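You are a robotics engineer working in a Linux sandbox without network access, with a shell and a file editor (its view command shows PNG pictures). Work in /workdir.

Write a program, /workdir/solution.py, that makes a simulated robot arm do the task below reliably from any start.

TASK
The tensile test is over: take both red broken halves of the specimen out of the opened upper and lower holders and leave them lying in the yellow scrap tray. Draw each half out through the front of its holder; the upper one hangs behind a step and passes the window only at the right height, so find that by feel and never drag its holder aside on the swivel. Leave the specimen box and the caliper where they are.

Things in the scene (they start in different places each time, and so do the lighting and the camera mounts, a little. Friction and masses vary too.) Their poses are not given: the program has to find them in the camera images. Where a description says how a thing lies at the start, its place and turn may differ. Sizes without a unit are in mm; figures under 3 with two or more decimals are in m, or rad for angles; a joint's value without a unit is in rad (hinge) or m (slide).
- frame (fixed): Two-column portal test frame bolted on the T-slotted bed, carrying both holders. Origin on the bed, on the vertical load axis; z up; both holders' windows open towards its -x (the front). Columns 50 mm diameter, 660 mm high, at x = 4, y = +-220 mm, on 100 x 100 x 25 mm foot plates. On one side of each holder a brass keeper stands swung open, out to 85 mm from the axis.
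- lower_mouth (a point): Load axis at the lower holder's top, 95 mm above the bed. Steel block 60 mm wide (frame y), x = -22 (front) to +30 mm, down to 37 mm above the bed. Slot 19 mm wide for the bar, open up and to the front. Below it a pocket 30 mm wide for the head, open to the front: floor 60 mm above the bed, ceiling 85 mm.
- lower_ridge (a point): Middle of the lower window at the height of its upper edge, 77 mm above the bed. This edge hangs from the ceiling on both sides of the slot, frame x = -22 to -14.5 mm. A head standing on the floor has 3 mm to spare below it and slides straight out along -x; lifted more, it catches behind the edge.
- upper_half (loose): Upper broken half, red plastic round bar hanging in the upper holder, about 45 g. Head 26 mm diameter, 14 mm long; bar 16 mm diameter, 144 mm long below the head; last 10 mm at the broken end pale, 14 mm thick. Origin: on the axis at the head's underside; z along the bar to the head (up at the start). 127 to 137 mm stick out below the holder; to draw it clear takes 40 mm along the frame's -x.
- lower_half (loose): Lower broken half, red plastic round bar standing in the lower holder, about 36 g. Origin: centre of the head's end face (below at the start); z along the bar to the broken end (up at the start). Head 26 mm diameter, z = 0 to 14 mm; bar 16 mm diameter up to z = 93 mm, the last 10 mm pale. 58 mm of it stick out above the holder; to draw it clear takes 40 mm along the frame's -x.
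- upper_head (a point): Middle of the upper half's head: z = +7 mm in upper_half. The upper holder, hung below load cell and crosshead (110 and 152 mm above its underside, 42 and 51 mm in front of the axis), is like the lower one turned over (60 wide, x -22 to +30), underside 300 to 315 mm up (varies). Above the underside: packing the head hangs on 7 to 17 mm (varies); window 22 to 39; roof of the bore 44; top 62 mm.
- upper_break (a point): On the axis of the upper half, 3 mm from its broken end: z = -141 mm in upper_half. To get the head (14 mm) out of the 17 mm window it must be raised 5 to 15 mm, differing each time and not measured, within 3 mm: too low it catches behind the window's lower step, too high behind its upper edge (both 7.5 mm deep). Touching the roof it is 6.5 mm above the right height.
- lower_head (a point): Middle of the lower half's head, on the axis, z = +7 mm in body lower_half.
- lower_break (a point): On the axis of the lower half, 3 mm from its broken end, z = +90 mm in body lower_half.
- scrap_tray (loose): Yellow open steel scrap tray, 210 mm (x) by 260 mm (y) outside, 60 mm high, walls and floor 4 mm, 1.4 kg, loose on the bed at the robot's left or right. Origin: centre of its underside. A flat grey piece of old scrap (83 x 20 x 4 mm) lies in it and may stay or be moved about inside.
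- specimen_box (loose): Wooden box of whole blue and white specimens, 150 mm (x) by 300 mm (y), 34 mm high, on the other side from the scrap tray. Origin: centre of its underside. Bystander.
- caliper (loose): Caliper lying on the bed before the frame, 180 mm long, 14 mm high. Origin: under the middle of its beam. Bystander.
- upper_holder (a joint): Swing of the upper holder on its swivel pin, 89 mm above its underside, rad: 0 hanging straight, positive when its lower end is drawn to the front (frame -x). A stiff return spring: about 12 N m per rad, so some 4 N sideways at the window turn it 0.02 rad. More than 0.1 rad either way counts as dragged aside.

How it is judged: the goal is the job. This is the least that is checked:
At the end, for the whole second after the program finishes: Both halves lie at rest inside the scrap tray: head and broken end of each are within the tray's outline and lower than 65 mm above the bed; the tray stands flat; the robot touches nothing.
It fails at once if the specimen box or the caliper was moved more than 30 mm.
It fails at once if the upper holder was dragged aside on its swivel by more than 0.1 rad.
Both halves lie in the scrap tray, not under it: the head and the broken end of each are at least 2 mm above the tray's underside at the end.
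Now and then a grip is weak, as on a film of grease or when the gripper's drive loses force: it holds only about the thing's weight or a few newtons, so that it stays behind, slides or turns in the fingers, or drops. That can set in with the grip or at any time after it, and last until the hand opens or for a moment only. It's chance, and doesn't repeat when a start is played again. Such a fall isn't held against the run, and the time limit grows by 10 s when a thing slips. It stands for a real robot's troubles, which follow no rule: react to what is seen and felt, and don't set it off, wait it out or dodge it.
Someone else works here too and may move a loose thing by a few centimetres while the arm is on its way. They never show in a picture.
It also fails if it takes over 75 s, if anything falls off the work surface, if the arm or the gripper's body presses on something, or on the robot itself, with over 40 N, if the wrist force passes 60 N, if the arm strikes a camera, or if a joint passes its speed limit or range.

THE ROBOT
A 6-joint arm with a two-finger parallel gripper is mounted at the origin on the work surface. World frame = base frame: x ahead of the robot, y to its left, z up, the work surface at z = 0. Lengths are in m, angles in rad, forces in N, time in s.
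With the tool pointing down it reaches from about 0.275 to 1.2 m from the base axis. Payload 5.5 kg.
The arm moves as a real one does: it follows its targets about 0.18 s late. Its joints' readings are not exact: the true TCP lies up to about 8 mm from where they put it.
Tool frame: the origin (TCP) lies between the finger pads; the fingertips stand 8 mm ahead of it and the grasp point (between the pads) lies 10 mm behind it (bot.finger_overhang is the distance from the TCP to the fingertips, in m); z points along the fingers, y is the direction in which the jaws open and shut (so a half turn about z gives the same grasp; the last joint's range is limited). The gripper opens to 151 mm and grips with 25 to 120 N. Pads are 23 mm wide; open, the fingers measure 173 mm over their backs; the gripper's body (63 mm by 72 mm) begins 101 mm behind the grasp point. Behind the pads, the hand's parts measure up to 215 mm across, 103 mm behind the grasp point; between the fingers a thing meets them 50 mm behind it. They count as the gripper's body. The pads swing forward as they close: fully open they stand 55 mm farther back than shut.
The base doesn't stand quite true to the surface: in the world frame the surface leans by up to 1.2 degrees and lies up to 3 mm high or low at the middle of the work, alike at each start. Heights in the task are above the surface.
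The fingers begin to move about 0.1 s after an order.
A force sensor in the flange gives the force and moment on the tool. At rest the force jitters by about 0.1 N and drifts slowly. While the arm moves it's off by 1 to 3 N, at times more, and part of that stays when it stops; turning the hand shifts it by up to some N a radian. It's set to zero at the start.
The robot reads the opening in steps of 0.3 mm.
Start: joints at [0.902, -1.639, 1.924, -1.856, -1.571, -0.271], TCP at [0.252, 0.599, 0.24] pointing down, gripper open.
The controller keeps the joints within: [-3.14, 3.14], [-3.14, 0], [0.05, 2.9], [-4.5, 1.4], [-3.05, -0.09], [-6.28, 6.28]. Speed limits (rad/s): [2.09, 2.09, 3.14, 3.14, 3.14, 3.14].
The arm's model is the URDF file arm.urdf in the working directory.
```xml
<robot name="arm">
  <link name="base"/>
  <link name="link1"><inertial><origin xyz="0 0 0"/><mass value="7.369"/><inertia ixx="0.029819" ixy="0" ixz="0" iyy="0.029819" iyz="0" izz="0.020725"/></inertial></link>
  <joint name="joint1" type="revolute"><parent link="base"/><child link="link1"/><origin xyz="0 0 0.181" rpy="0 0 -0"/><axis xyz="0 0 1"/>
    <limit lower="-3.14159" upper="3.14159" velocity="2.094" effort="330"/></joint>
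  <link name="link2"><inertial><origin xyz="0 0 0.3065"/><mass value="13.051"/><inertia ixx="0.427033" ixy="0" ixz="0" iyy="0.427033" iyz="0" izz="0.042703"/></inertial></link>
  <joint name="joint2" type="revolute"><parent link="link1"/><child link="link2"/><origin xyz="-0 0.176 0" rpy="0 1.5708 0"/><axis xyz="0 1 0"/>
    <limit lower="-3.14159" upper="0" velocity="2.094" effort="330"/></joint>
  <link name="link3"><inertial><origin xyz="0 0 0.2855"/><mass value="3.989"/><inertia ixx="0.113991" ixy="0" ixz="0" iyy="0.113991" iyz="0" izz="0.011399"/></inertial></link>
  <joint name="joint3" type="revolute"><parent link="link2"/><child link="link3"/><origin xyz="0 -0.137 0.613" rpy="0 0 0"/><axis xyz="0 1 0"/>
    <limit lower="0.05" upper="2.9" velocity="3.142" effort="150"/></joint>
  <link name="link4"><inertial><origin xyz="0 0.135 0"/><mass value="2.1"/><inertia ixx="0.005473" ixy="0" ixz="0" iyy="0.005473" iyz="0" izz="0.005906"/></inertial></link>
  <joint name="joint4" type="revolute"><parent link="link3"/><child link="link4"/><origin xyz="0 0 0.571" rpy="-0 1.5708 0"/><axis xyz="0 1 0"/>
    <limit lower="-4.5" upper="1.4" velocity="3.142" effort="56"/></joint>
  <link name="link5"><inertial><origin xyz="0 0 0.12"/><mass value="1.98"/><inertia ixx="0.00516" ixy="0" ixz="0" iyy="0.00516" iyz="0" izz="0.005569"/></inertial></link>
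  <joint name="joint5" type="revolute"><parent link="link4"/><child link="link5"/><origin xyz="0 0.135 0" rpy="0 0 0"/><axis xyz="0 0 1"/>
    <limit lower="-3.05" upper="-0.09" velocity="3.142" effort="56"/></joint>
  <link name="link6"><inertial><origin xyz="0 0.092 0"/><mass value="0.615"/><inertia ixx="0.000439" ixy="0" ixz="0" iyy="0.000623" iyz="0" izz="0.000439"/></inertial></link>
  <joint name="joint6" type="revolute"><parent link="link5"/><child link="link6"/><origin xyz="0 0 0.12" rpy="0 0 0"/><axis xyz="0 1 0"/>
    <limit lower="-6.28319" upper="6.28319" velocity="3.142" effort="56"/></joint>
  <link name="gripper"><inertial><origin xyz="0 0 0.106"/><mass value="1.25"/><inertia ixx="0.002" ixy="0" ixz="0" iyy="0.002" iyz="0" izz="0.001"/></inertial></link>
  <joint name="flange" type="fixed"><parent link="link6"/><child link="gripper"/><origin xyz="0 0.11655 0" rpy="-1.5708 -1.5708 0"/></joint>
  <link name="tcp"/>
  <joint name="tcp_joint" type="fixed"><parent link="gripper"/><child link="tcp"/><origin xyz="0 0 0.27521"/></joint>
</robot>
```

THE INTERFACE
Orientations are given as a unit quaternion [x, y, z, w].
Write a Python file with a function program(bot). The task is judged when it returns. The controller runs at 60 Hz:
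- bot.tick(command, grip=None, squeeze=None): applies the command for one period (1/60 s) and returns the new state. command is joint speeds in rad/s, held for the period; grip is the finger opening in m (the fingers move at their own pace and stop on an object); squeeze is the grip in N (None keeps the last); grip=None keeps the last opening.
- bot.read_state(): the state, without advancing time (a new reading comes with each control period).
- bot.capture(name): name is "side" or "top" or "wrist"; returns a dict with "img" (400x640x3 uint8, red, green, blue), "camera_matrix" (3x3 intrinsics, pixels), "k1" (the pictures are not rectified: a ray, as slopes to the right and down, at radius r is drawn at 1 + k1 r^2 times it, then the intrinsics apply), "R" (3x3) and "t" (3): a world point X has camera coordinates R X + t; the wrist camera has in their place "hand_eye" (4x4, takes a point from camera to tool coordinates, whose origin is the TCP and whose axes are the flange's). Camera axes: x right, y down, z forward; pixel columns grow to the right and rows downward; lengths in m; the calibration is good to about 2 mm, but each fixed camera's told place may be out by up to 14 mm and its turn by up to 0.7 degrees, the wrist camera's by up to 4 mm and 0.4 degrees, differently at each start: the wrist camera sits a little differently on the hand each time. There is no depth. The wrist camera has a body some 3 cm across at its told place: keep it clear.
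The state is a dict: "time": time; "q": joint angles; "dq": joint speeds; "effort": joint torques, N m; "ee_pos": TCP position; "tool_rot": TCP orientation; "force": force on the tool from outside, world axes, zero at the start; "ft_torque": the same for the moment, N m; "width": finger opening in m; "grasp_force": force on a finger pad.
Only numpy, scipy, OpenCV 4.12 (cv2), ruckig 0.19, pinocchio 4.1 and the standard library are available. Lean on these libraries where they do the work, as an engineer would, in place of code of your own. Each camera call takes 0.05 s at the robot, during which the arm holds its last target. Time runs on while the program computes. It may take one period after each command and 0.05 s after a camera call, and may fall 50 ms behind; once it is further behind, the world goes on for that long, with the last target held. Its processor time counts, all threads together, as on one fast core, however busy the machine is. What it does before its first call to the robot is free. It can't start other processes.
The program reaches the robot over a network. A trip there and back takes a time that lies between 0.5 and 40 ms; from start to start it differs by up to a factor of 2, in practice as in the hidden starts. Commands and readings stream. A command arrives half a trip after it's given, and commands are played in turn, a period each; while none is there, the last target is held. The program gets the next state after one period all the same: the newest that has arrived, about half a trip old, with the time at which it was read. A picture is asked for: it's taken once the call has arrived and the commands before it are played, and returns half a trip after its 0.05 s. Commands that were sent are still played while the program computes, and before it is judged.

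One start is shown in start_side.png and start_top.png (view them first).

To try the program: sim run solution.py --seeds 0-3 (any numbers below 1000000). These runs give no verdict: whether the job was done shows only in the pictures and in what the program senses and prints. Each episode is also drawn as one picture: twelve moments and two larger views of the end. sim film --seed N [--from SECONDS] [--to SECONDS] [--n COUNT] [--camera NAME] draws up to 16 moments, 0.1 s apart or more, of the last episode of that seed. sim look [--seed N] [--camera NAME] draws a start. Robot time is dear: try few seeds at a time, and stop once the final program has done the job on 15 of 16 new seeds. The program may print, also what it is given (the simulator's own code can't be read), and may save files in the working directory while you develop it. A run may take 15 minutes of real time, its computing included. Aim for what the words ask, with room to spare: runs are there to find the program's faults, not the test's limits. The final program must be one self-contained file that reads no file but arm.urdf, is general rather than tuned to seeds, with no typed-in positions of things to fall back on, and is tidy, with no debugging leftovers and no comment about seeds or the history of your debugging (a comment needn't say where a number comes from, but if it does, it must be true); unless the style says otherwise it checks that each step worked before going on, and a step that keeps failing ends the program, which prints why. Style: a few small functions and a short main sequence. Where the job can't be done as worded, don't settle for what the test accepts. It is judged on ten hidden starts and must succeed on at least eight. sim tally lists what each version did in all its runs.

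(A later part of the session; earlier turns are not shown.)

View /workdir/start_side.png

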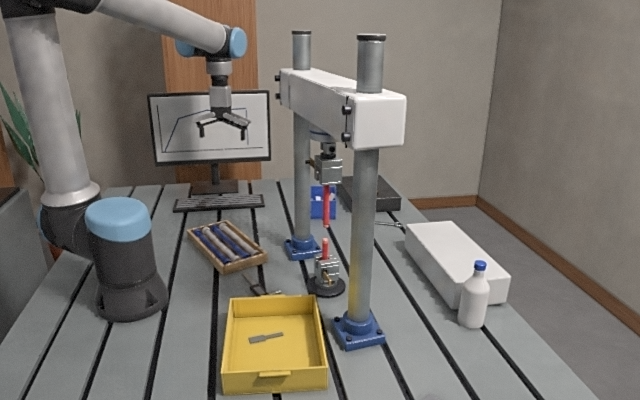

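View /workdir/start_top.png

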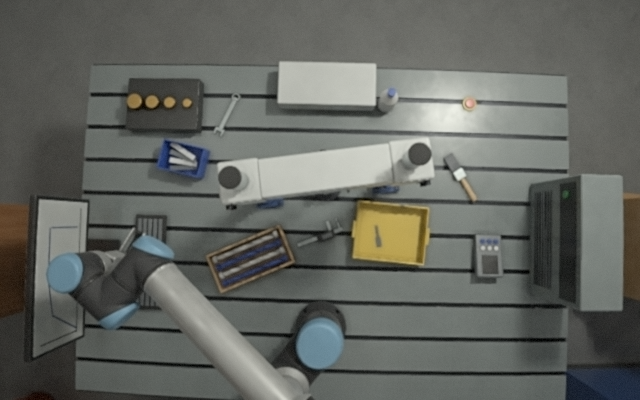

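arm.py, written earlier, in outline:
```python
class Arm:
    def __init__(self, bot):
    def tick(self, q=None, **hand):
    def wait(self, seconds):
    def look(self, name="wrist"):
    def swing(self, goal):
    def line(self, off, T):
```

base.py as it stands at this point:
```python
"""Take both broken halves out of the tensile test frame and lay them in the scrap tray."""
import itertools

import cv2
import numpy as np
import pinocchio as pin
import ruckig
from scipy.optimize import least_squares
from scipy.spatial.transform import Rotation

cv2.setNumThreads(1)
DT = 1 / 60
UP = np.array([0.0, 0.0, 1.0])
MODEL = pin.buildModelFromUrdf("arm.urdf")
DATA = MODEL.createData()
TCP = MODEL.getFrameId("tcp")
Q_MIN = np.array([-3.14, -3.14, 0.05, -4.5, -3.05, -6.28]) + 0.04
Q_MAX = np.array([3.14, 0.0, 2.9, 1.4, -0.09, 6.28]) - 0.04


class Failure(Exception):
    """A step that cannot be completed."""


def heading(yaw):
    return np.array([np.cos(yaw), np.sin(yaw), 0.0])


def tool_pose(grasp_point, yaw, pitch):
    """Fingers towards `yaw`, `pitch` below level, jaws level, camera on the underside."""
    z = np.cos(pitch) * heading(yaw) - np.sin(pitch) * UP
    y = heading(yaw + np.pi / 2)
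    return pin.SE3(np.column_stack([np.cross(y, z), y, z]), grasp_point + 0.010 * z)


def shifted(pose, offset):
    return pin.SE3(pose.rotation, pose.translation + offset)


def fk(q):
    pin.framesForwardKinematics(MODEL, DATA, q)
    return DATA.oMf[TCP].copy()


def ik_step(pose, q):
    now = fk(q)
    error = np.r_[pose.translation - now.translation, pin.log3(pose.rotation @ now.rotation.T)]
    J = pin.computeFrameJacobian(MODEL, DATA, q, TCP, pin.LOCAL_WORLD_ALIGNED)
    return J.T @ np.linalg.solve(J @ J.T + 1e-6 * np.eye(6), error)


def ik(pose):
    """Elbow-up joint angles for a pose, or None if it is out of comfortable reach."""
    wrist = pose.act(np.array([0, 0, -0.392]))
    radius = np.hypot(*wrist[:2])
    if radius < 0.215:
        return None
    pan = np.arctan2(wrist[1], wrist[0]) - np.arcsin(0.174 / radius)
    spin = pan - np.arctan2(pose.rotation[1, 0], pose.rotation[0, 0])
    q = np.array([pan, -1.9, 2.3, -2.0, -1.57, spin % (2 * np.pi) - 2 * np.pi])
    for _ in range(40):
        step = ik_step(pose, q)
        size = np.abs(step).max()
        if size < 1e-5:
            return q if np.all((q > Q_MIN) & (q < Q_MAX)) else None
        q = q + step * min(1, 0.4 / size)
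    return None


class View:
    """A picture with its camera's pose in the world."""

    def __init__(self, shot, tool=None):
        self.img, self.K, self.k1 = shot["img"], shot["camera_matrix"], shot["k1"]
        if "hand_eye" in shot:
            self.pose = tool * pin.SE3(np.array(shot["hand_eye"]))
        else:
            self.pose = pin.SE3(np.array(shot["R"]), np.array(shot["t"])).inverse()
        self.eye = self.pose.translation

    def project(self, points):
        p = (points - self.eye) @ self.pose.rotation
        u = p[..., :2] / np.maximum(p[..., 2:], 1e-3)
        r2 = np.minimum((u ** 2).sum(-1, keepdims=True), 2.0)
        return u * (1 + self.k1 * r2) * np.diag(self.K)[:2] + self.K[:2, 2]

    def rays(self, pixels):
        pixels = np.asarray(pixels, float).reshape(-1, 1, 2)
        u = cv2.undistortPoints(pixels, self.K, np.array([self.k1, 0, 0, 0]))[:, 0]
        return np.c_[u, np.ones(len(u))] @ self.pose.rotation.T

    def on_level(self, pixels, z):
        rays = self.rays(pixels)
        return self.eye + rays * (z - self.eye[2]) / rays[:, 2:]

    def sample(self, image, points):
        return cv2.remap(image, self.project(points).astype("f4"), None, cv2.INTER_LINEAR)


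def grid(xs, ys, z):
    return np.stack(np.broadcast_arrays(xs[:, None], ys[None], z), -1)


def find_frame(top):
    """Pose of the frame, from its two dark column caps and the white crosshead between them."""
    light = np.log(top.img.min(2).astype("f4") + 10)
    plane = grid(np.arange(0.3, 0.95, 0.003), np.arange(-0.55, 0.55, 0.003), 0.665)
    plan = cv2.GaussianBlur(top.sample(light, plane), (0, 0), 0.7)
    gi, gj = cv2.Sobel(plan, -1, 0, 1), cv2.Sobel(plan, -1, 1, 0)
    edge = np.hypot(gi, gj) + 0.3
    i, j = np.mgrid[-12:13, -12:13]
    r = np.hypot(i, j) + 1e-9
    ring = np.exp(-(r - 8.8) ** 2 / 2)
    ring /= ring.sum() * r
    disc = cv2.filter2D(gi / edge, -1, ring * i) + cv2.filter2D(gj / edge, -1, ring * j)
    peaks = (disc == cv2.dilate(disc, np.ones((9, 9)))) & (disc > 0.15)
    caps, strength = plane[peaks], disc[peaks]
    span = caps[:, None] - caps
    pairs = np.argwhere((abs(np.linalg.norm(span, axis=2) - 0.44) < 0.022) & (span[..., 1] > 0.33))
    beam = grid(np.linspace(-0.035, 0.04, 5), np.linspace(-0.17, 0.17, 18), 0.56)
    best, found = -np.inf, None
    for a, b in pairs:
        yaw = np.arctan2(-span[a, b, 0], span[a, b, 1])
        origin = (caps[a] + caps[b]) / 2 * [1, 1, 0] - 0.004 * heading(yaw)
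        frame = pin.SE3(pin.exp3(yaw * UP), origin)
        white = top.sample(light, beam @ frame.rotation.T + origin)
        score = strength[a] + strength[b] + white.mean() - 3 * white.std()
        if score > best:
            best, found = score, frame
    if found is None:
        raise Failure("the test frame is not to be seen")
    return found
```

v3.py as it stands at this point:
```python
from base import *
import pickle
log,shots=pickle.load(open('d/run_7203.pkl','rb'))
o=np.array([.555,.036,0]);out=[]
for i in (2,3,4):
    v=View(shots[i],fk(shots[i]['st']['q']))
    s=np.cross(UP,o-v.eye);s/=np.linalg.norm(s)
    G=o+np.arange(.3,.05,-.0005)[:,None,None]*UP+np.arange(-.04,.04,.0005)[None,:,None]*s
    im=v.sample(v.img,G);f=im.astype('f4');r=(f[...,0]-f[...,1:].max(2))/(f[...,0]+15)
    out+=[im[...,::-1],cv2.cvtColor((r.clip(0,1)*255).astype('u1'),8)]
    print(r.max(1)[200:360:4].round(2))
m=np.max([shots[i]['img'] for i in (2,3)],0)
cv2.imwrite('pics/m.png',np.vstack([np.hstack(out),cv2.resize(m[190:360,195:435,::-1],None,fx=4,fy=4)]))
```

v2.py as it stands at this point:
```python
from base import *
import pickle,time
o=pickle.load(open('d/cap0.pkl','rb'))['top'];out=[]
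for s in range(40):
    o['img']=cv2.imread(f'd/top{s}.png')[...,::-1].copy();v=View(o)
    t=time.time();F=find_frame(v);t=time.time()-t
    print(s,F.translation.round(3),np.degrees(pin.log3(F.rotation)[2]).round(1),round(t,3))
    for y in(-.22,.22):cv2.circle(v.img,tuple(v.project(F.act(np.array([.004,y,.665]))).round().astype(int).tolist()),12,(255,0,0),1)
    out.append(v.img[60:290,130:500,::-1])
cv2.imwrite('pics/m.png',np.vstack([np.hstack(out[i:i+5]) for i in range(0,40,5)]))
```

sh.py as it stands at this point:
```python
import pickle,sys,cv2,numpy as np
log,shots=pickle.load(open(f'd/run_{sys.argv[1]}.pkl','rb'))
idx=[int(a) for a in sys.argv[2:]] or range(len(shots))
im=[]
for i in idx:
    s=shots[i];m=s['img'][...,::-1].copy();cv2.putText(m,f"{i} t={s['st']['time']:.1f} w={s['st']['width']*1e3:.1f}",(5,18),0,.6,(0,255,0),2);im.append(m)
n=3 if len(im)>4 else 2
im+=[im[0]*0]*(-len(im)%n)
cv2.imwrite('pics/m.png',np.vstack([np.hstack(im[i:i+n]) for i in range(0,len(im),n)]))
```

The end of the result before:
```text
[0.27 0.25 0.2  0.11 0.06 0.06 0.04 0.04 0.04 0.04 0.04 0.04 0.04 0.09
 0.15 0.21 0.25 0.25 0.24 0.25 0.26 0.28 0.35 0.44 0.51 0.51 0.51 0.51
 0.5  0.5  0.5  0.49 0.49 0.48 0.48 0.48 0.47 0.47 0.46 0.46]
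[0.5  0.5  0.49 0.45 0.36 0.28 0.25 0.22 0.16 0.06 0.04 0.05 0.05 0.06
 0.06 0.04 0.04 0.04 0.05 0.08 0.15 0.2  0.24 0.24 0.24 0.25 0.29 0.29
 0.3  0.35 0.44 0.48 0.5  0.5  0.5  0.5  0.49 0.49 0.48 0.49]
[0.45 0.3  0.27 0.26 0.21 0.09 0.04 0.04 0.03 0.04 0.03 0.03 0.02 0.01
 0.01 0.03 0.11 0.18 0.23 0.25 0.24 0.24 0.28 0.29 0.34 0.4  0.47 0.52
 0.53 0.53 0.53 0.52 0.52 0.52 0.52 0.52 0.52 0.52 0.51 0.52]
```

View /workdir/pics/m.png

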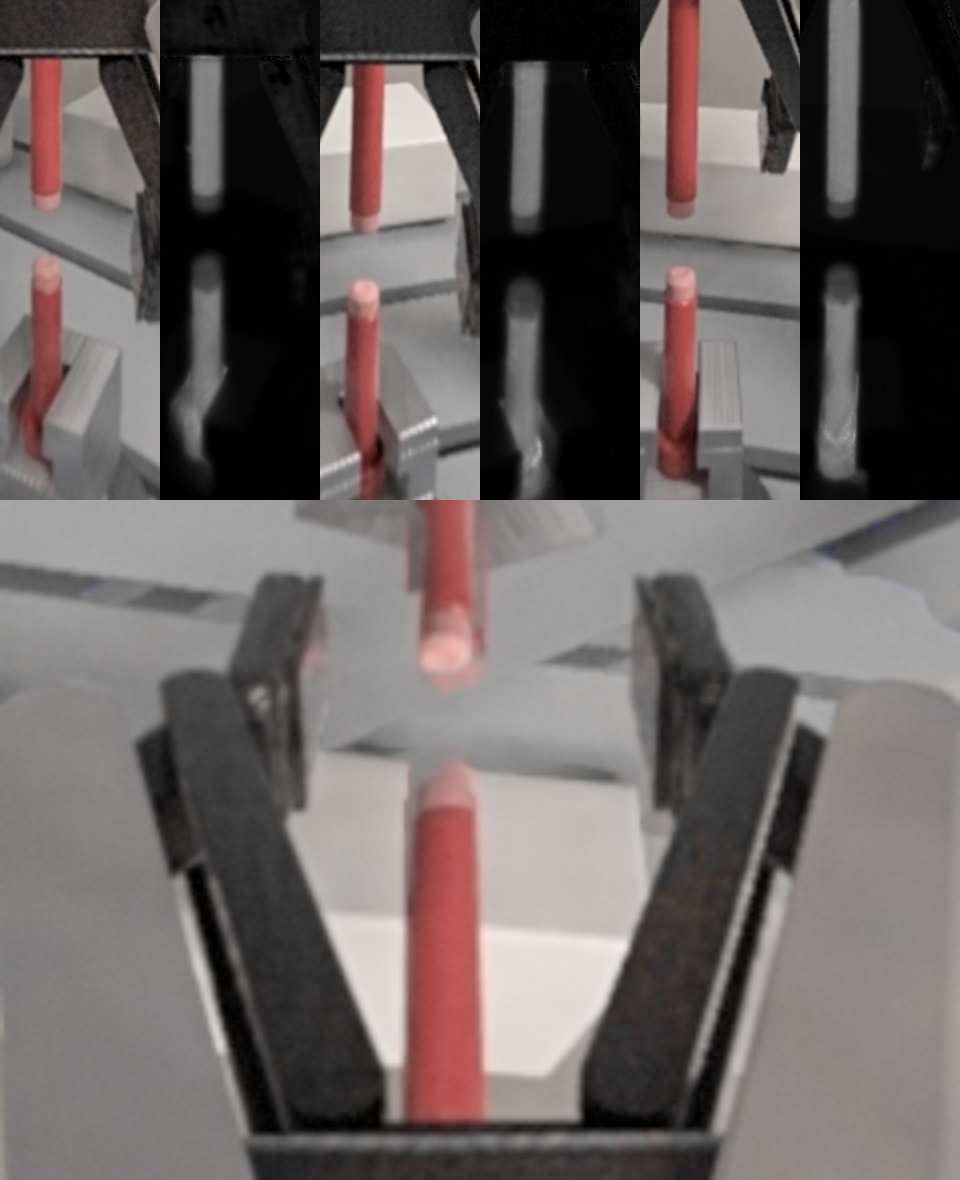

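```bash
cd /workdir; cat > solution.py <<'E'
"""Take both broken halves out of the tensile test frame and lay them in the scrap tray."""
from collections import deque, namedtuple
from itertools import product

import cv2
import numpy as np
import pinocchio as pin
import ruckig
from scipy.optimize import least_squares
from scipy.spatial.distance import cdist

cv2.setNumThreads(1)
DT = 1 / 60
UP = np.array([0.0, 0.0, 1.0])
MODEL = pin.buildModelFromUrdf("arm.urdf")
DATA = MODEL.createData()
TCP = MODEL.getFrameId("tcp")
Q_MIN = np.array([-3.14, -3.14, 0.05, -4.5, -3.05, -6.28]) + 0.04
Q_MAX = np.array([3.14, 0.0, 2.9, 1.4, -0.09, 6.28]) - 0.04
V_MAX = np.array([1.3, 1.3, 1.8, 2.0, 2.0, 2.3])
A_MAX = np.array([2.5, 2.5, 3.5, 4.5, 4.5, 6.0])

GRASP = np.array([0.0, 0.0, -0.010])  # grasp point in the tool frame
OPEN = 0.050
RADIUS = 0.008  # of the bars
PALE = 0.010  # length of their pale tips
DRAW = 0.047  # 40 mm clear a holder
BELOW_ROOF = 0.0065
TRAY = np.array([0.210, 0.260, 0.060])

# sense: +1 if the head is above the broken end. level: a height at which the mounted bar shows.
# hold: from the broken end to the grasp point. pitches: of the hand, best first.
Half = namedtuple("Half", "name sense length level hold pitches")
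UPPER = Half("upper", +1, 0.158, 0.220, 0.050, (0.75, 0.80, 0.85))
LOWER = Half("lower", -1, 0.093, 0.120, 0.025, (0.87, 0.96))


class Failure(Exception):
    """A step did not work."""


# ---------------------------------------------------------------- kinematics

def unit(v):
    return v / np.linalg.norm(v)


def heading(yaw):
    return np.array([np.cos(yaw), np.sin(yaw), 0.0])


def bearing(v):
    return np.arctan2(v[1], v[0])


def carry(pose, points):
    return points @ pose.rotation.T + pose.translation


def shifted(pose, offset):
    return pin.SE3(pose.rotation, pose.translation + offset)


def backed(pose, distance):
    return shifted(pose, -distance * pose.rotation[:, 2])


def tool_pose(point, yaw, pitch, up=UP):
    """Grasp point at `point`, fingers towards `yaw` and `pitch` below level, camera beneath."""
    y = unit(np.cross(up, heading(yaw)))
    z = np.cos(pitch) * np.cross(y, up) - np.sin(pitch) * up
    rotation = np.column_stack([np.cross(y, z), y, z])
    return pin.SE3(rotation, point - rotation @ GRASP)


def fk(q):
    pin.framesForwardKinematics(MODEL, DATA, q)
    return DATA.oMf[TCP].copy()


def ik_step(pose, q):
    now = fk(q)
    error = np.r_[pose.translation - now.translation, pin.log3(pose.rotation @ now.rotation.T)]
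    J = pin.computeFrameJacobian(MODEL, DATA, q, TCP, pin.LOCAL_WORLD_ALIGNED)
    return J.T @ np.linalg.solve(J @ J.T + 1e-6 * np.eye(6), error)


def ik(pose):
    """Elbow-up joint angles for a pose, or None if it is out of comfortable reach."""
    wrist = pose.act(-0.392 * UP)
    radius = np.hypot(*wrist[:2])
    if radius < 0.215:
        return None
    pan = bearing(wrist) - np.arcsin(0.174 / radius)
    spin = pan - bearing(pose.rotation[:, 1]) - np.pi / 2
    q = np.array([pan, -1.9, 2.3, -2.0, -1.57, spin])
    for _ in range(30):
        step = ik_step(pose, q)
        size = np.abs(step).max()
        if size < 1e-5:
            q[5] = (q[5] + 0.3) % (2 * np.pi) - 2 * np.pi - 0.3
            q[5] += 2 * np.pi * (q[5] < Q_MIN[5] + 0.2)
            return q if np.all((q > Q_MIN) & (q < Q_MAX)) else None
        q = q + step * min(1, 0.4 / size)
    return None


# ---------------------------------------------------------------- clearance

def beads(start, end, radius):
    """A capsule as a row of spheres (x, y, z, radius)."""
    count = 2 + int(np.linalg.norm(np.subtract(end, start)) / radius)
    return np.linspace([*start, radius], [*end, radius], count)


SHOULDER = [(1, beads((0, 0, -0.15), (0, 0, 0.03), 0.080)),
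            (2, beads((0, -0.13, 0), (0, 0.03, 0), 0.078)),
            (2, beads((0, 0, 0), (0, 0, 0.61), 0.060))]
FOREARM = [(3, beads((0, 0, 0), (0, 0, 0.57), 0.045))]
WRIST = [(4, beads((0, -0.03, 0), (0, 0.13, 0), 0.047)),
         (5, beads((0, 0, -0.03), (0, 0, 0.13), 0.047)),
         (6, beads((0, -0.01, 0), (0, 0.10, 0), 0.047))]
HAND = np.vstack([beads((0, 0, -0.27), (0, 0, -0.14), 0.042),
                  beads((0.098, 0, -0.215), (0.05, 0, -0.23), 0.022)]
                 + [beads((0, s * 0.035, -0.12), (0, s * 0.045, -0.05), 0.021) for s in (-1, 1)]
                 + [beads((0, s * 0.030, -0.03), (0, s * 0.028, -0.003), 0.012) for s in (-1, 1)])
EMPTY = np.empty((0, 4))
# Boxes round the frame's parts in its own coordinates: (low corner, high corner).
BOXES = np.array([[(-0.065, -0.290, 0.450), (0.065, 0.290, 0.670)],  # crosshead
                  [(-0.042, -0.042, 0.410), (0.042, 0.042, 0.470)],  # load cell
                  [(-0.022, -0.085, 0.300), (0.030, 0.085, 0.410)],  # upper holder, keeper
                  [(-0.022, -0.085, 0.037), (0.030, 0.085, 0.095)],  # lower holder, keeper
                  [(-0.022, -0.025, 0.000), (0.022, 0.025, 0.095)],  # its stem
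                  [(-0.021, 0.195, 0.000), (0.029, 0.245, 0.670)],  # columns
                  [(-0.021, -0.245, 0.000), (0.029, -0.195, 0.670)],
                  [(-0.046, 0.170, 0.000), (0.054, 0.270, 0.030)],  # foot plates
                  [(-0.046, -0.270, 0.000), (0.054, -0.170, 0.030)]])


def placed(pose, spheres):
    return np.c_[carry(pose, spheres[:, :3]), spheres[:, 3]]


def box_gap(spheres, pose, boxes):
    p = carry(pose.inverse(), spheres[:, :3])[:, None]
    outside = np.maximum(np.maximum(boxes[:, 0] - p, p - boxes[:, 1]), 0)
    return (np.linalg.norm(outside, axis=2) - spheres[:, 3:]).min()


def clearance(q, frame, load=EMPTY, floor=-1.0):
    """Least gap from arm, hand and load to the frame, to the arm itself and to a level `floor`."""
    hand = placed(fk(q), np.vstack([HAND, load]))
    shoulder, forearm, wrist = (np.vstack([placed(DATA.oMi[j], s) for j, s in part])
                                for part in (SHOULDER, FOREARM, WRIST))
    outer = np.vstack([wrist, hand])
    own = min((cdist(a[:, :3], b[:, :3]) - a[:, 3:] - b[:, 3]).min()
              for a, b in ((shoulder, outer), (forearm, hand)))
    return min(own, box_gap(np.vstack([forearm, outer]), frame, BOXES),
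               (outer[:, 2] - outer[:, 3]).min() - floor)


def reachable(poses, frame, margin):
    joints = map(ik, poses)
    return all(q is not None and clearance(q, frame) > margin for q in joints)


def route(start, goal, frame, load):
    """Quickest clear chain of straight joint moves: direct, or through poses near the base."""
    def clear(a, b):
        steps = np.linspace(a, b, 3 + int(np.abs(b - a)[:5].max() / 0.04 + abs(b - a)[5] / 0.2))
        gaps = (clearance(q, frame, load, floor=0.06) for q in steps)
        return all(gap > margin for gap in gaps)

    def duration(chain):
        moves = np.abs(np.diff(chain, axis=0))
        return (moves / V_MAX + np.sqrt(moves / A_MAX)).max(1).sum()

    def hubs(q):
        turn = bearing(fk(q).translation)
        for radius, z, pitch in product((0.34, 0.41), (0.20, 0.28), (1.25, 1.57)):
            hub = ik(tool_pose(radius * heading(turn) + z * UP, turn, pitch))
            if hub is not None:
                yield np.r_[hub[:5], q[5]]

    margin = min(0.025, *(clearance(q, frame, load, floor=0.06) - 0.004 for q in (start, goal)))
    if clear(start, goal):
        return [goal]
    first, last = list(hubs(start)), list(hubs(goal))
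    halfway = [np.r_[hub[:5], (start[5] + goal[5]) / 2] for hub in first + last]
    chains = [[start, *via, goal] for via in [*zip(first + last + halfway), *zip(first, last)]]
    for chain in sorted(chains, key=duration):
        if all(clear(a, b) for a, b in zip(chain, chain[1:])):
            return chain[1:]
    raise Failure("no clear way for the arm")


# ---------------------------------------------------------------- vision

class View:
    """A picture with its camera's pose in the world."""

    def __init__(self, shot, tool):
        self.img, self.K, self.k1 = shot["img"], shot["camera_matrix"], shot["k1"]
        self.tool, self.on_hand = tool, "hand_eye" in shot
        if self.on_hand:
            self.pose = tool * pin.SE3(np.array(shot["hand_eye"]))
        else:
            self.pose = pin.SE3(np.array(shot["R"]), np.array(shot["t"])).inverse()

    @property
    def eye(self):
        return self.pose.translation

    def project(self, points):
        p = (points - self.eye) @ self.pose.rotation
        u = p[..., :2] / np.maximum(p[..., 2:], 1e-3)
        r2 = np.minimum((u ** 2).sum(-1, keepdims=True), 2.0)
        return u * (1 + self.k1 * r2) * np.diag(self.K)[:2] + self.K[:2, 2]

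    def rays(self, pixels):
        pixels = np.asarray(pixels, float).reshape(-1, 1, 2)
        u = cv2.undistortPoints(pixels, self.K, np.array([self.k1, 0, 0, 0]))[:, 0]
        return np.c_[u, np.ones(len(u))] @ self.pose.rotation.T

    def on_level(self, pixels, z):
        rays = self.rays(pixels)
        return self.eye + rays * (z - self.eye[2]) / rays[:, 2:]

    def sample(self, image, points):
        return cv2.remap(image, self.project(points).astype("f4"), None, cv2.INTER_LINEAR)

    def redness(self):
        r, g, b = cv2.split(self.img.astype("f4"))
        return (r - np.maximum(g, b) - 2 * np.maximum(g - b - 0.06 * r, 0)) / (r + 15)

    def yellow(self):
        hsv = cv2.cvtColor(self.img, cv2.COLOR_RGB2HSV)
        return cv2.inRange(hsv, (13, 105, 40), (35, 255, 255)) > 0

    def hand_mask(self):
        """Pixels that the hand may hide."""
        mask = np.zeros(self.img.shape[:2], "u1")
        if self.on_hand:
            outline = [(0.02, y, z) for y, z in ((-0.04, 0.015), (0.04, 0.015), (0.075, -0.04),
                                                 (0.075, -0.16), (-0.075, -0.16), (-0.075, -0.04))]
            cv2.fillPoly(mask, [self.project(carry(self.tool, np.array(outline))).astype("i4")], 1)
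        return mask > 0


def grid(xs, ys, z):
    return np.stack(np.broadcast_arrays(xs[:, None], ys[None], z), -1)


def find_frame(top):
    """Pose of the frame, from its two dark column caps and the white crosshead between them."""
    light = np.log(top.img.min(2).astype("f4") + 10)
    plane = grid(np.arange(0.3, 0.95, 0.003), np.arange(-0.55, 0.55, 0.003), 0.665)
    plan = cv2.GaussianBlur(top.sample(light, plane), (0, 0), 0.7)
    gi, gj = cv2.Sobel(plan, -1, 0, 1), cv2.Sobel(plan, -1, 1, 0)
    edge = np.hypot(gi, gj) + 0.3
    i, j = np.mgrid[-12:13, -12:13]
    r = np.hypot(i, j) + 1e-9
    ring = np.exp(-(r - 8.8) ** 2 / 2)
    ring /= ring.sum() * r
    disc = cv2.filter2D(gi / edge, -1, ring * i) + cv2.filter2D(gj / edge, -1, ring * j)
    peaks = (disc == cv2.dilate(disc, np.ones((9, 9)))) & (disc > 0.15)
    caps, strength = plane[peaks], disc[peaks]
    span = caps[:, None] - caps
    pairs = np.argwhere((abs(np.linalg.norm(span, axis=2) - 0.44) < 0.018) & (span[..., 1] > 0.33))
    beam = grid(np.linspace(-0.035, 0.04, 5), np.linspace(-0.17, 0.17, 18), 0.56)
    best, found = -np.inf, None
    for a, b in pairs:
        yaw = bearing(span[a, b]) - np.pi / 2
        origin = (caps[a] + caps[b]) / 2 * [1, 1, 0] - 0.004 * heading(yaw)
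        frame = pin.SE3(pin.exp3(yaw * UP), origin)
        white = top.sample(light, carry(frame, beam))
        score = strength[a] + strength[b] + white.mean() - 3 * white.std()
        if score > best:
            best, found = score, frame
    if found is None:
        raise Failure("the test frame is not to be seen")
    return found


def find_tray(view, centre, reach):
    """Pose of the tray within `reach` of `centre`: the rectangle that best fits the yellow."""
    cell = 0.004
    span = np.arange(-reach - 0.17, reach + 0.17, cell)
    plane = grid(centre[0] + span, centre[1] + span, TRAY[2])
    votes = view.sample((np.where(view.yellow(), 1, -0.6) * ~view.hand_mask()).astype("f4"), plane)
    size = tuple(round(side / cell) | 1 for side in TRAY[1::-1])
    fits = []
    for degrees in range(-90, 90, 3):
        turn = cv2.getRotationMatrix2D((len(span) / 2,) * 2, -degrees, 1)
        score = cv2.blur(cv2.warpAffine(votes, turn, votes.shape), size)
        _, fit, _, spot = cv2.minMaxLoc(score)
        fits.append((fit, degrees, cv2.invertAffineTransform(turn) @ [*spot, 1]))
    fit, degrees, (j, i) = max(fits, key=lambda entry: entry[0])
    print("tray fit", fit, degrees)
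    if fit < 0.3:
        raise Failure("the scrap tray is not to be seen")
    return pin.SE3(pin.exp3(np.radians(degrees) * UP), plane[0, 0] * [1, 1, 0] + [i * cell, j * cell, 0])


def camera_offset(views):
    """How far the wrist camera sits along the jaws' axis from its told place.

    The dark fingers stay put while the background changes, and they are mirror images."""
    light = np.log(np.max([view.img.max(2) for view in views], 0).astype("f4") + 10)
    finger = grid(np.arange(-0.050, 0.012, 0.001), np.arange(0.016, 0.046, 0.0005), 0.012)[..., ::-1]
    offsets = np.arange(-0.008, 0.008, 0.0002)

    def likeness(offset):
        sides = [views[0].sample(light, carry(views[0].tool, finger * [1, s, 1] - [0, offset, 0]))
                 for s in (-1, 1)]
        left, right = (np.diff(side).ravel() for side in sides)
        return np.corrcoef(left, right)[0, 1]

    scores = [likeness(offset) for offset in offsets]
    print("offset", offsets[np.argmax(scores)], max(scores))
    return offsets[np.argmax(scores)]


def trace(view, axis, half):
    """Centre line of a mounted half, from its broken end on, in the upright plane through `axis`."""
    across = unit(np.cross(UP, axis - view.eye))
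    heights = half.level + half.sense * np.arange(-0.08, 0.06, 0.0005)
    sideways = np.arange(-0.045, 0.045, 0.0005)
    plane = axis * [1, 1, 0] + heights[:, None, None] * UP + sideways[:, None] * across
    red = view.sample(view.redness(), plane)
    full = np.percentile(red.max(1), 80)
    _, labels, stats, _ = cv2.connectedComponentsWithStats((red > max(0.75 * full, 0.2)).astype("u1"))
    rows, cols = np.nonzero((labels > 0) & (stats[labels, cv2.CC_STAT_AREA] > 500))
    miss = np.hypot(heights[rows] - half.level, sideways[cols] / 3)
    if not len(rows) or miss.min() > 0.02:
        raise Failure(f"the {half.name} half is not in its holder")
    bar = (labels == labels[rows[miss.argmin()], cols[miss.argmin()]]).astype("u1")
    rows = np.flatnonzero(bar.sum(1) > 6)
    weight = (red - 0.3 * full).clip(0) * cv2.dilate(bar, np.ones((1, 17)))
    line = np.einsum("rc,rck->rk", weight[rows], plane[rows]) / weight[rows].sum(1)[:, None]
    sight = line[0] - view.eye
    end = line[0, 2] - RADIUS * sight[2] / np.hypot(*sight[:2]) - half.sense * PALE
    line = line[8:-8][:int(2 * half.hold / 0.0005 * 0.75)]
    if len(line) < 10:
        raise Failure(f"too little shows of the {half.name} half")
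    return line, end


def locate(views, frame, half):
    """Broken end and upward direction of a mounted half, from two wrist views."""
    axis, up = frame.translation, UP
    for _ in range(2):
        lines, ends = zip(*(trace(view, axis, half) for view in views))
        normals = [np.linalg.svd(line - view.eye, full_matrices=False)[2][2]
                   for line, view in zip(lines, views)]
        level = np.vstack(lines)[:, 2].mean()
        axis = np.linalg.solve([*normals, UP], [n @ v.eye for n, v in zip(normals, views)] + [level])
        up = unit(np.cross(*normals))
        up *= np.sign(up[2])
    print(half.name, "axis", axis, "up", up, "ends", np.array(ends))
    return np.r_[axis[:2], np.mean(ends)], up


# ---------------------------------------------------------------- motion

class Arm:
    """The robot: its joint target, its force reading and the moves it makes."""

    def __init__(self, bot):
        self.bot = bot
        self.state = bot.read_state()
        self.q = np.array(self.state["q"], float)
        self.forces = deque([self.state["force"]], 12)
        self.zero = np.zeros(3)
        self.camera_offset = 0.0
        self.load = EMPTY

    @property
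    def pose(self):
        return fk(np.array(self.state["q"]))

    @property
    def force(self):
        return np.mean(list(self.forces)[-3:], 0) - self.zero

    def tick(self, q=None, **hand):
        q = self.q if q is None else q
        self.state = self.bot.tick((q - self.q) / DT, **hand)
        self.q = q
        self.forces.append(self.state["force"])

    def wait(self, seconds):
        for _ in range(round(seconds / DT)):
            self.tick()

    def settle(self):
        for _ in range(30):
            self.tick()
            if np.abs(self.q - self.state["q"]).max() < 4e-4:
                break

    def tare(self):
        self.settle()
        self.wait(0.2)
        self.zero = np.mean(self.forces, 0)

    def look(self, name="wrist"):
        self.settle()
        shot = self.bot.capture(name)
        self.tick()
        view = View(shot, self.pose)
        if view.on_hand:
            view.pose = shifted(view.pose, self.camera_offset * view.tool.rotation[:, 1])
        return view

    def swing(self, goal):
        """Straight move in joint space."""
        move = ruckig.InputParameter(6)
        move.current_position, move.target_position = self.q, goal
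        move.max_velocity, move.max_acceleration, move.max_jerk = V_MAX, A_MAX, 10 * A_MAX
        move.synchronization = ruckig.Synchronization.Phase
        path = ruckig.Trajectory(6)
        ruckig.Ruckig(6).calculate(move, path)
        for t in np.arange(DT, path.duration + DT, DT):
            self.tick(np.array(path.at_time(min(t, path.duration))[0]))

    def travel(self, pose, frame):
        goal = ik(pose)
        if goal is None:
            raise Failure("a pose is out of reach")
        chain = route(self.q, goal, frame, self.load)
        print("chain", len(chain))
        for q in chain:
            self.swing(q)

    def slide(self, offset, speed, limit, give=(), until=None):
        """Straight move that yields along the axes `give`. False if `limit` newtons stop it."""
        start, length, direction = fk(self.q), np.linalg.norm(offset), unit(offset)
        done, pace, slack, rest = 0.0, 0.0, np.zeros(3), 0.0
        push = max(4 * speed, 0.1)
        while rest < 0.2:
            force = self.force
            blocked = -force @ direction > limit or np.linalg.norm(force) > limit + 20
            if blocked or (until and until(force)):
                self.halt()
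                return not blocked
            pace = min(speed, pace + push * DT, np.sqrt(2 * push * (length - done)))
            done = min(length, done + pace * DT)
            rest += DT * (done == length)
            for axis in give:
                excess = force @ axis - np.clip(force @ axis, -1.5, 1.5)
                slack += axis * np.clip(0.0004 * excess, -0.004, 0.004) * DT
            self.tick(self.q + ik_step(shifted(start, done * direction + slack), self.q))
        return True

    def halt(self):
        """Bring the target back to where the lagging arm is."""
        here = np.array(self.state["q"])
        steps = 1 + int((np.abs(here - self.q) / (V_MAX * DT)).max())
        for q in np.linspace(self.q, here, steps + 1)[1:]:
            self.tick(q)

    def grip(self):
        """Close gently, then firmly. Fails if there is no bar between the pads."""
        for width in np.arange(OPEN, 0.020, -0.12 * DT):
            self.tick(grip=width, squeeze=25)
        for width in np.arange(0.020, 0.010, -0.03 * DT):
            self.tick(grip=width)
        self.tick(grip=0.0)
        self.wait(0.15)
        self.tick(squeeze=70)
        self.wait(0.2)
        self.check_hold()

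    def check_hold(self):
        if not 0.011 < self.state["width"] < 0.029:
            raise Failure("no bar between the fingers")

    def release(self, width=OPEN):
        for opening in np.arange(self.state["width"], width, 0.08 * DT):
            self.tick(grip=opening)
        self.tick(grip=width)
        self.wait(0.2)
        self.load = EMPTY


# ---------------------------------------------------------------- the job

def survey(arm, frame):
    """Two wrist views of the holders, from their left and their right."""
    views = []
    for turn in (-0.4, 0.4):
        yaw = bearing(frame.rotation[:, 0]) + turn
        point = frame.translation - 0.10 * heading(yaw) + 0.235 * UP
        poses = (tool_pose(point, yaw, pitch) for pitch in (1.05, 1.12, 1.2))
        arm.travel(first_of(pose for pose in poses if reachable([pose], frame, 0.02)), frame)
        views.append(arm.look())
    return views


def first_of(poses):
    for pose in poses:
        return pose
    raise Failure("no clear pose for the hand")


def reach_for(arm, frame, half, end):
    """Put the open fingers round a mounted half."""
    inward, _, up = frame.rotation.T
    point = end + half.sense * half.hold * up
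    poses = (tool_pose(point, bearing(inward) + turn, pitch, up)
             for turn, pitch in product((0, 0.2, -0.2, 0.4, -0.4), half.pitches))
    grasp = first_of(pose for pose in poses if reachable([pose], frame, 0.004) and reachable(
        [backed(pose, 0.055), shifted(pose, -DRAW * inward)], frame, 0.015))
    arm.travel(backed(grasp, 0.055), frame)
    line, height = trace(arm.look(), end, half)
    jaws = grasp.rotation[:, 1]
    fix = jaws * (jaws @ (line.mean(0) - point)) + up * (height - end[2])
    print("fix", fix * 1e3, "pitch", np.arcsin(-grasp.rotation[2, 2]))
    arm.tare()
    if not arm.slide(grasp.translation + fix - fk(arm.q).translation, 0.07, 8):
        raise Failure(f"the hand met something on its way to the {half.name} half")
    arm.tare()
    arm.look()


def feel_window(arm, frame):
    """Raise the upper half until it touches the roof, then lower it to the window."""
    inward, across, up = frame.rotation.T
    if arm.slide(0.008 * up, 0.02, 3, [across]) and arm.slide(0.017 * up, 0.005, 3, [across]):
        raise Failure("no roof felt: the upper half did not rise with the hand")
    roof = arm.pose.translation
    arm.wait(0.3)
    print("roof", roof, arm.force)
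    arm.look()
    arm.slide(up * (up @ (roof - fk(arm.q).translation) - BELOW_ROOF), 0.015, 4, [across])
    arm.look()


def draw(arm, frame, half):
    inward, across, up = frame.rotation.T
    if half is UPPER:
        feel_window(arm, frame)
    else:
        arm.slide(0.001 * up, 0.01, 4, [across])
    if not (arm.slide(-0.008 * inward, 0.008, 4, [across, up])
            and arm.slide((0.008 - DRAW) * inward, 0.02, 4, [across, up])):
        raise Failure(f"the {half.name} half caught in its holder")
    arm.check_hold()
    arm.look()
    down = -half.sense * arm.pose.rotation.T @ up
    arm.load = beads(GRASP + half.hold * down, GRASP + (half.hold - half.length + 0.007) * down, 0.013)


def lay_poses(tray, frame, load, side):
    """Hand poses that lay the load along the tray, best first."""
    ends = load[[0, -1], :3]
    along = unit(ends[1] - ends[0])
    along *= np.sign(along[0])
    pitch = min(np.pi - np.arccos(along[2]) - 0.08, 2.33)
    inward = -np.sign(tray.translation[1])
    poses = []
    for turn in (0.0, 0.2, 0.4, 0.6):
        yaw = bearing(tray.rotation[:, 1] * inward * np.sign(tray.rotation[1, 1])) + inward * turn
        pose = tool_pose(np.zeros(3), yaw, pitch)
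        middle = carry(pose, ends).mean(0) * [1, 1, 0]
        poses.append(shifted(pose, tray.act(np.array([side, 0, 0.025])) - middle))
    return poses


def lay_down(arm, frame, tray, side):
    def choose():
        return first_of(pose for pose in lay_poses(tray, frame, arm.load, side)
                        if reachable([pose, shifted(pose, 0.13 * UP)], frame, 0.03))

    arm.travel(shifted(choose(), 0.13 * UP), frame)
    arm.check_hold()
    tray = find_tray(arm.look(), tray.translation, 0.09)
    print("tray", tray.translation)
    pose = choose()
    arm.swing(ik(shifted(pose, 0.09 * UP)))
    arm.tare()
    if arm.slide(-0.065 * UP, 0.09, 5):
        arm.slide(-0.045 * UP, 0.02, 3)
    print("touch", arm.pose.act(GRASP), arm.force)
    arm.slide(0.001 * UP, 0.01, 10)
    arm.release(0.036)
    arm.slide(0.13 * UP, 0.2, 20)
    arm.tick(grip=OPEN)
    arm.look()
    return tray


def program(bot):
    arm = Arm(bot)
    arm.tick(grip=OPEN, squeeze=25)
    top = arm.look("top")
    frame, tray = find_frame(top), find_tray(top, np.array([0.4, 0, 0]), 0.5)
    print("frame", frame.translation, bearing(frame.rotation[:, 0]), "tray", tray.translation)
    views = survey(arm, frame)
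    arm.camera_offset = camera_offset(views)
    for view in views:
        view.pose = shifted(view.pose, arm.camera_offset * view.tool.rotation[:, 1])
    ends = {half: locate(views, frame, half)[0] for half in (UPPER, LOWER)}
    frame = pin.SE3(frame.rotation, ends[LOWER] - 0.153 * UP)
    for half, side in ((UPPER, 0.028), (LOWER, -0.028)):
        reach_for(arm, frame, half, ends[half])
        arm.grip()
        arm.look()
        draw(arm, frame, half)
        tray = lay_down(arm, frame, tray, side)
E
cat > v4.py <<'E'
from solution import *
import pickle,time
np.set_printoptions(precision=4,suppress=True)
log,shots=pickle.load(open('d/run_7203.pkl','rb'))
V=[View(s,fk(s['st']['q'])) for s in shots]
t=time.time();F=find_frame(V[0]);T=find_tray(V[0],np.array([.4,0,0]),.5);print(F,T,time.time()-t)
o=camera_offset(V[2:4])
for v in V[2:]: v.pose=shifted(v.pose,o*v.tool.rotation[:,1])
for h in (UPPER,LOWER):
    e,u=locate(V[2:4],F,h);l,z=trace(V[4],e,h);print(l.mean(0),z,len(l))
out=[]
for s in range(40):
    v=V[0];v.img=cv2.imread(f'd/top{s}.png')[...,::-1].copy();T=find_tray(v,np.array([.4,0,0]),.5)
    cv2.polylines(v.img,[v.project(carry(T,np.array([[1,1,2],[1,-1,2],[-1,-1,2],[-1,1,2]])*TRAY/2)).round().astype('i4')],1,(255,0,0))
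    out.append(v.img[150:290,130:500,::-1])
cv2.imwrite('pics/m.png',np.vstack([np.hstack(out[i:i+5]) for i in range(0,40,5)]))
E
python3 v4.py | tr '\n' ';'
```

View /workdir/pics/m.png

```text
tray fit 0.8092913031578064 -9;  R =; 0.981861  0.189601         0;-0.189601  0.981861         0;        0         0         1;  p =  0.551073 0.0252584         0;   R =; 0.987688  0.156434         0;-0.156434  0.987688         0;        0         0         1;  p =  0.408951 -0.416528         0; 0.2618422508239746;offset -0.0010000000000000122 0.7142395831496865;upper axis [0.5497 0.0171 0.2349] up [-0.0263  0.0231  0.9994] ends [0.1939 0.193 ];[0.5497 0.017  0.2403] 0.19488190689388468 142;lower axis [0.5529 0.0153 0.1248] up [-0.0121  0.0129  0.9998] ends [0.1632 0.1629];[0.5529 0.0151 0.126 ] 0.16390527994977117 75;tray fit 0.8092913031578064 -9;tray fit 0.8889178037643433 0;tray fit 0.9063316583633423 0;tray fit 0.8884151577949524 6;tray fit 0.8829426169395447 6;tray fit 0.9305999279022217 -3;tray fit 0.8456079363822937 -9;tray fit 0.8719863295555115 -9;tray fit 0.8805412650108337 -9;tray fit 0.7595754861831665 6;tray fit 0.8282313346862793 6;tray fit 0.8809495568275452 -6;tray fit 0.9161426424980164 6;tray fit 0.8152645826339722 3;tray fit 0.902488112449646 6;tray fit 0.8441678285598755 6;tray fit 0.8747183680534363 0;tray fit 0.9012342691421509 -3;tray fit 0.8848802447319031 0;tray fit 0.7695487141609192 0;tray fit 0.5591909289360046 3;tray fit 0.8852453827857971 3;tray fit 0.9310029149055481 -6;tray fit 0.882948100566864 0;tray fit 0.4691840410232544 0;tray fit 0.7891539335250854 -6;tray fit 0.8853322863578796 6;tray fit 0.8846099972724915 6;tray fit 0.8883464932441711 -6;tray fit 0.9281782507896423 -3;tray fit 0.9125223755836487 3;tray fit 0.9065900444984436 -3;tray fit 0.5840101838111877 9;tray fit 0.886827290058136 -9;tray fit 0.8793930411338806 -6;tray fit 0.8061607480049133 -6;tray fit 0.8823752999305725 0;tray fit 0.8950733542442322 3;tray fit 0.8732315897941589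 0;tray fit 0.9518468379974365 -3;
```

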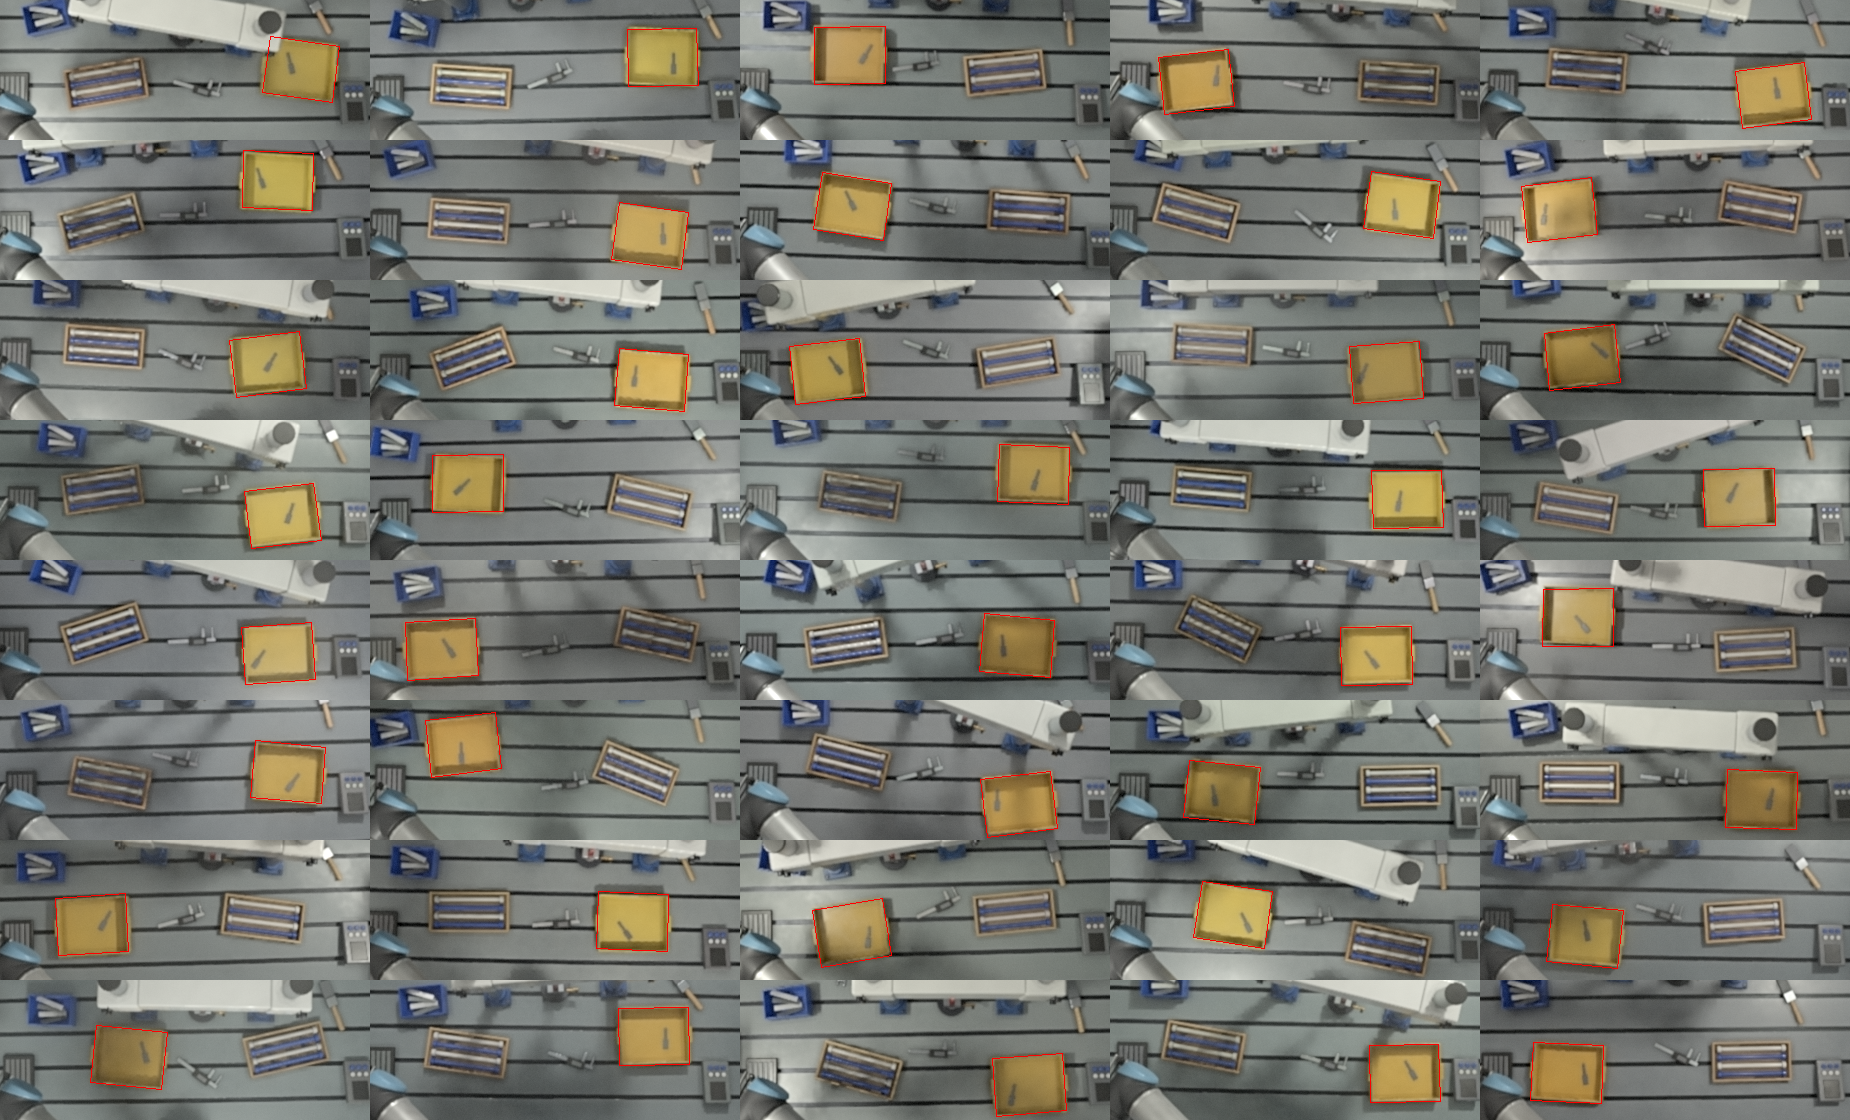

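```bash
cd /workdir; python3 - <<'E'
s=open('solution.py').read()
s=s.replace("(13, 105, 40)","(13, 75, 40)")
s=s.replace("return np.r_[axis[:2], np.mean(ends)], up","return axis + up * (np.mean(ends) - level), up")
s=s.replace('''    ends = {half: locate(views, frame, half)[0] for half in (UPPER, LOWER)}
    frame = pin.SE3(frame.rotation, ends[LOWER] - 0.153 * UP)
''','''    (upper, up), (lower, _) = (locate(views, frame, half) for half in (UPPER, LOWER))
    ends = {UPPER: upper, LOWER: lower}
    across = unit(np.cross(up, frame.rotation[:, 0]))
    frame = pin.SE3(np.column_stack([np.cross(across, up), across, up]), lower - 0.153 * up)
''')
open('solution.py','w').write(s)
E
cat > go.sh <<'E'
cat solution.py hook.py > dev.py; sim run dev.py --seeds $1
E
sed -i 's/from base/from solution/' lg.py; sh go.sh 0
```

```text
seed 0: ran (20.89 s, 0.24 s of it while the program computed)
  peaks (forces smoothed over 0.04 s; joint_speed as a share of its limit): {'wrist_N': 4.28, 'joint_speed': 0.73}
  printed:
    [0.1] tray fit 0.9066061973571777 -6
    [0.1] frame [0.5511 0.0253 0.    ] -0.19075555119526477 tray [ 0.4104 -0.4174  0.    ]
    [0.1] chain 1
    [2.3] chain 1
    [4.1] offset -0.0010000000000000122 0.692212201323857
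    [4.1] upper axis [0.5496 0.0172 0.2376] up [-0.0264  0.024   0.9994] ends [0.194  0.1936]
    [4.1] lower axis [0.553  0.0152 0.1243] up [-0.0227  0.0171  0.9996] ends [0.1634 0.1621]
    [4.1] chain 1
    [5.7] fix [-0.0416 -0.2983 -0.5059] pitch 0.7194122268404554
    [11.3] roof [0.5562 0.0159 0.251 ] [ 0.1939 -0.3365 -1.5925]
    [16.1] chain 2
    [19.6] tray fit 0.1136459931731224 -9
    Traceback (most recent call last):
      File "/workdir/dev.py", line 630, in program
        try: _prog(b)
             ~~~~~^^^
      File "/workdir/dev.py", line 613, in program
        tray = lay_down(arm, frame, tray, side)
      File "/workdir/dev.py", line 578, in lay_down
        tray = find_tray(arm.look(), tray.translation, 0.09)
      File "/workdir/dev.py", line 301, in find_tray
        raise Failure("the scrap tray is not to be seen")
    program.Failure: the scrap tray is not to be seen
    
    LOG 7203
seed 0 drawn, picture: /workdir/pics/film_15_0.png
1 run
```

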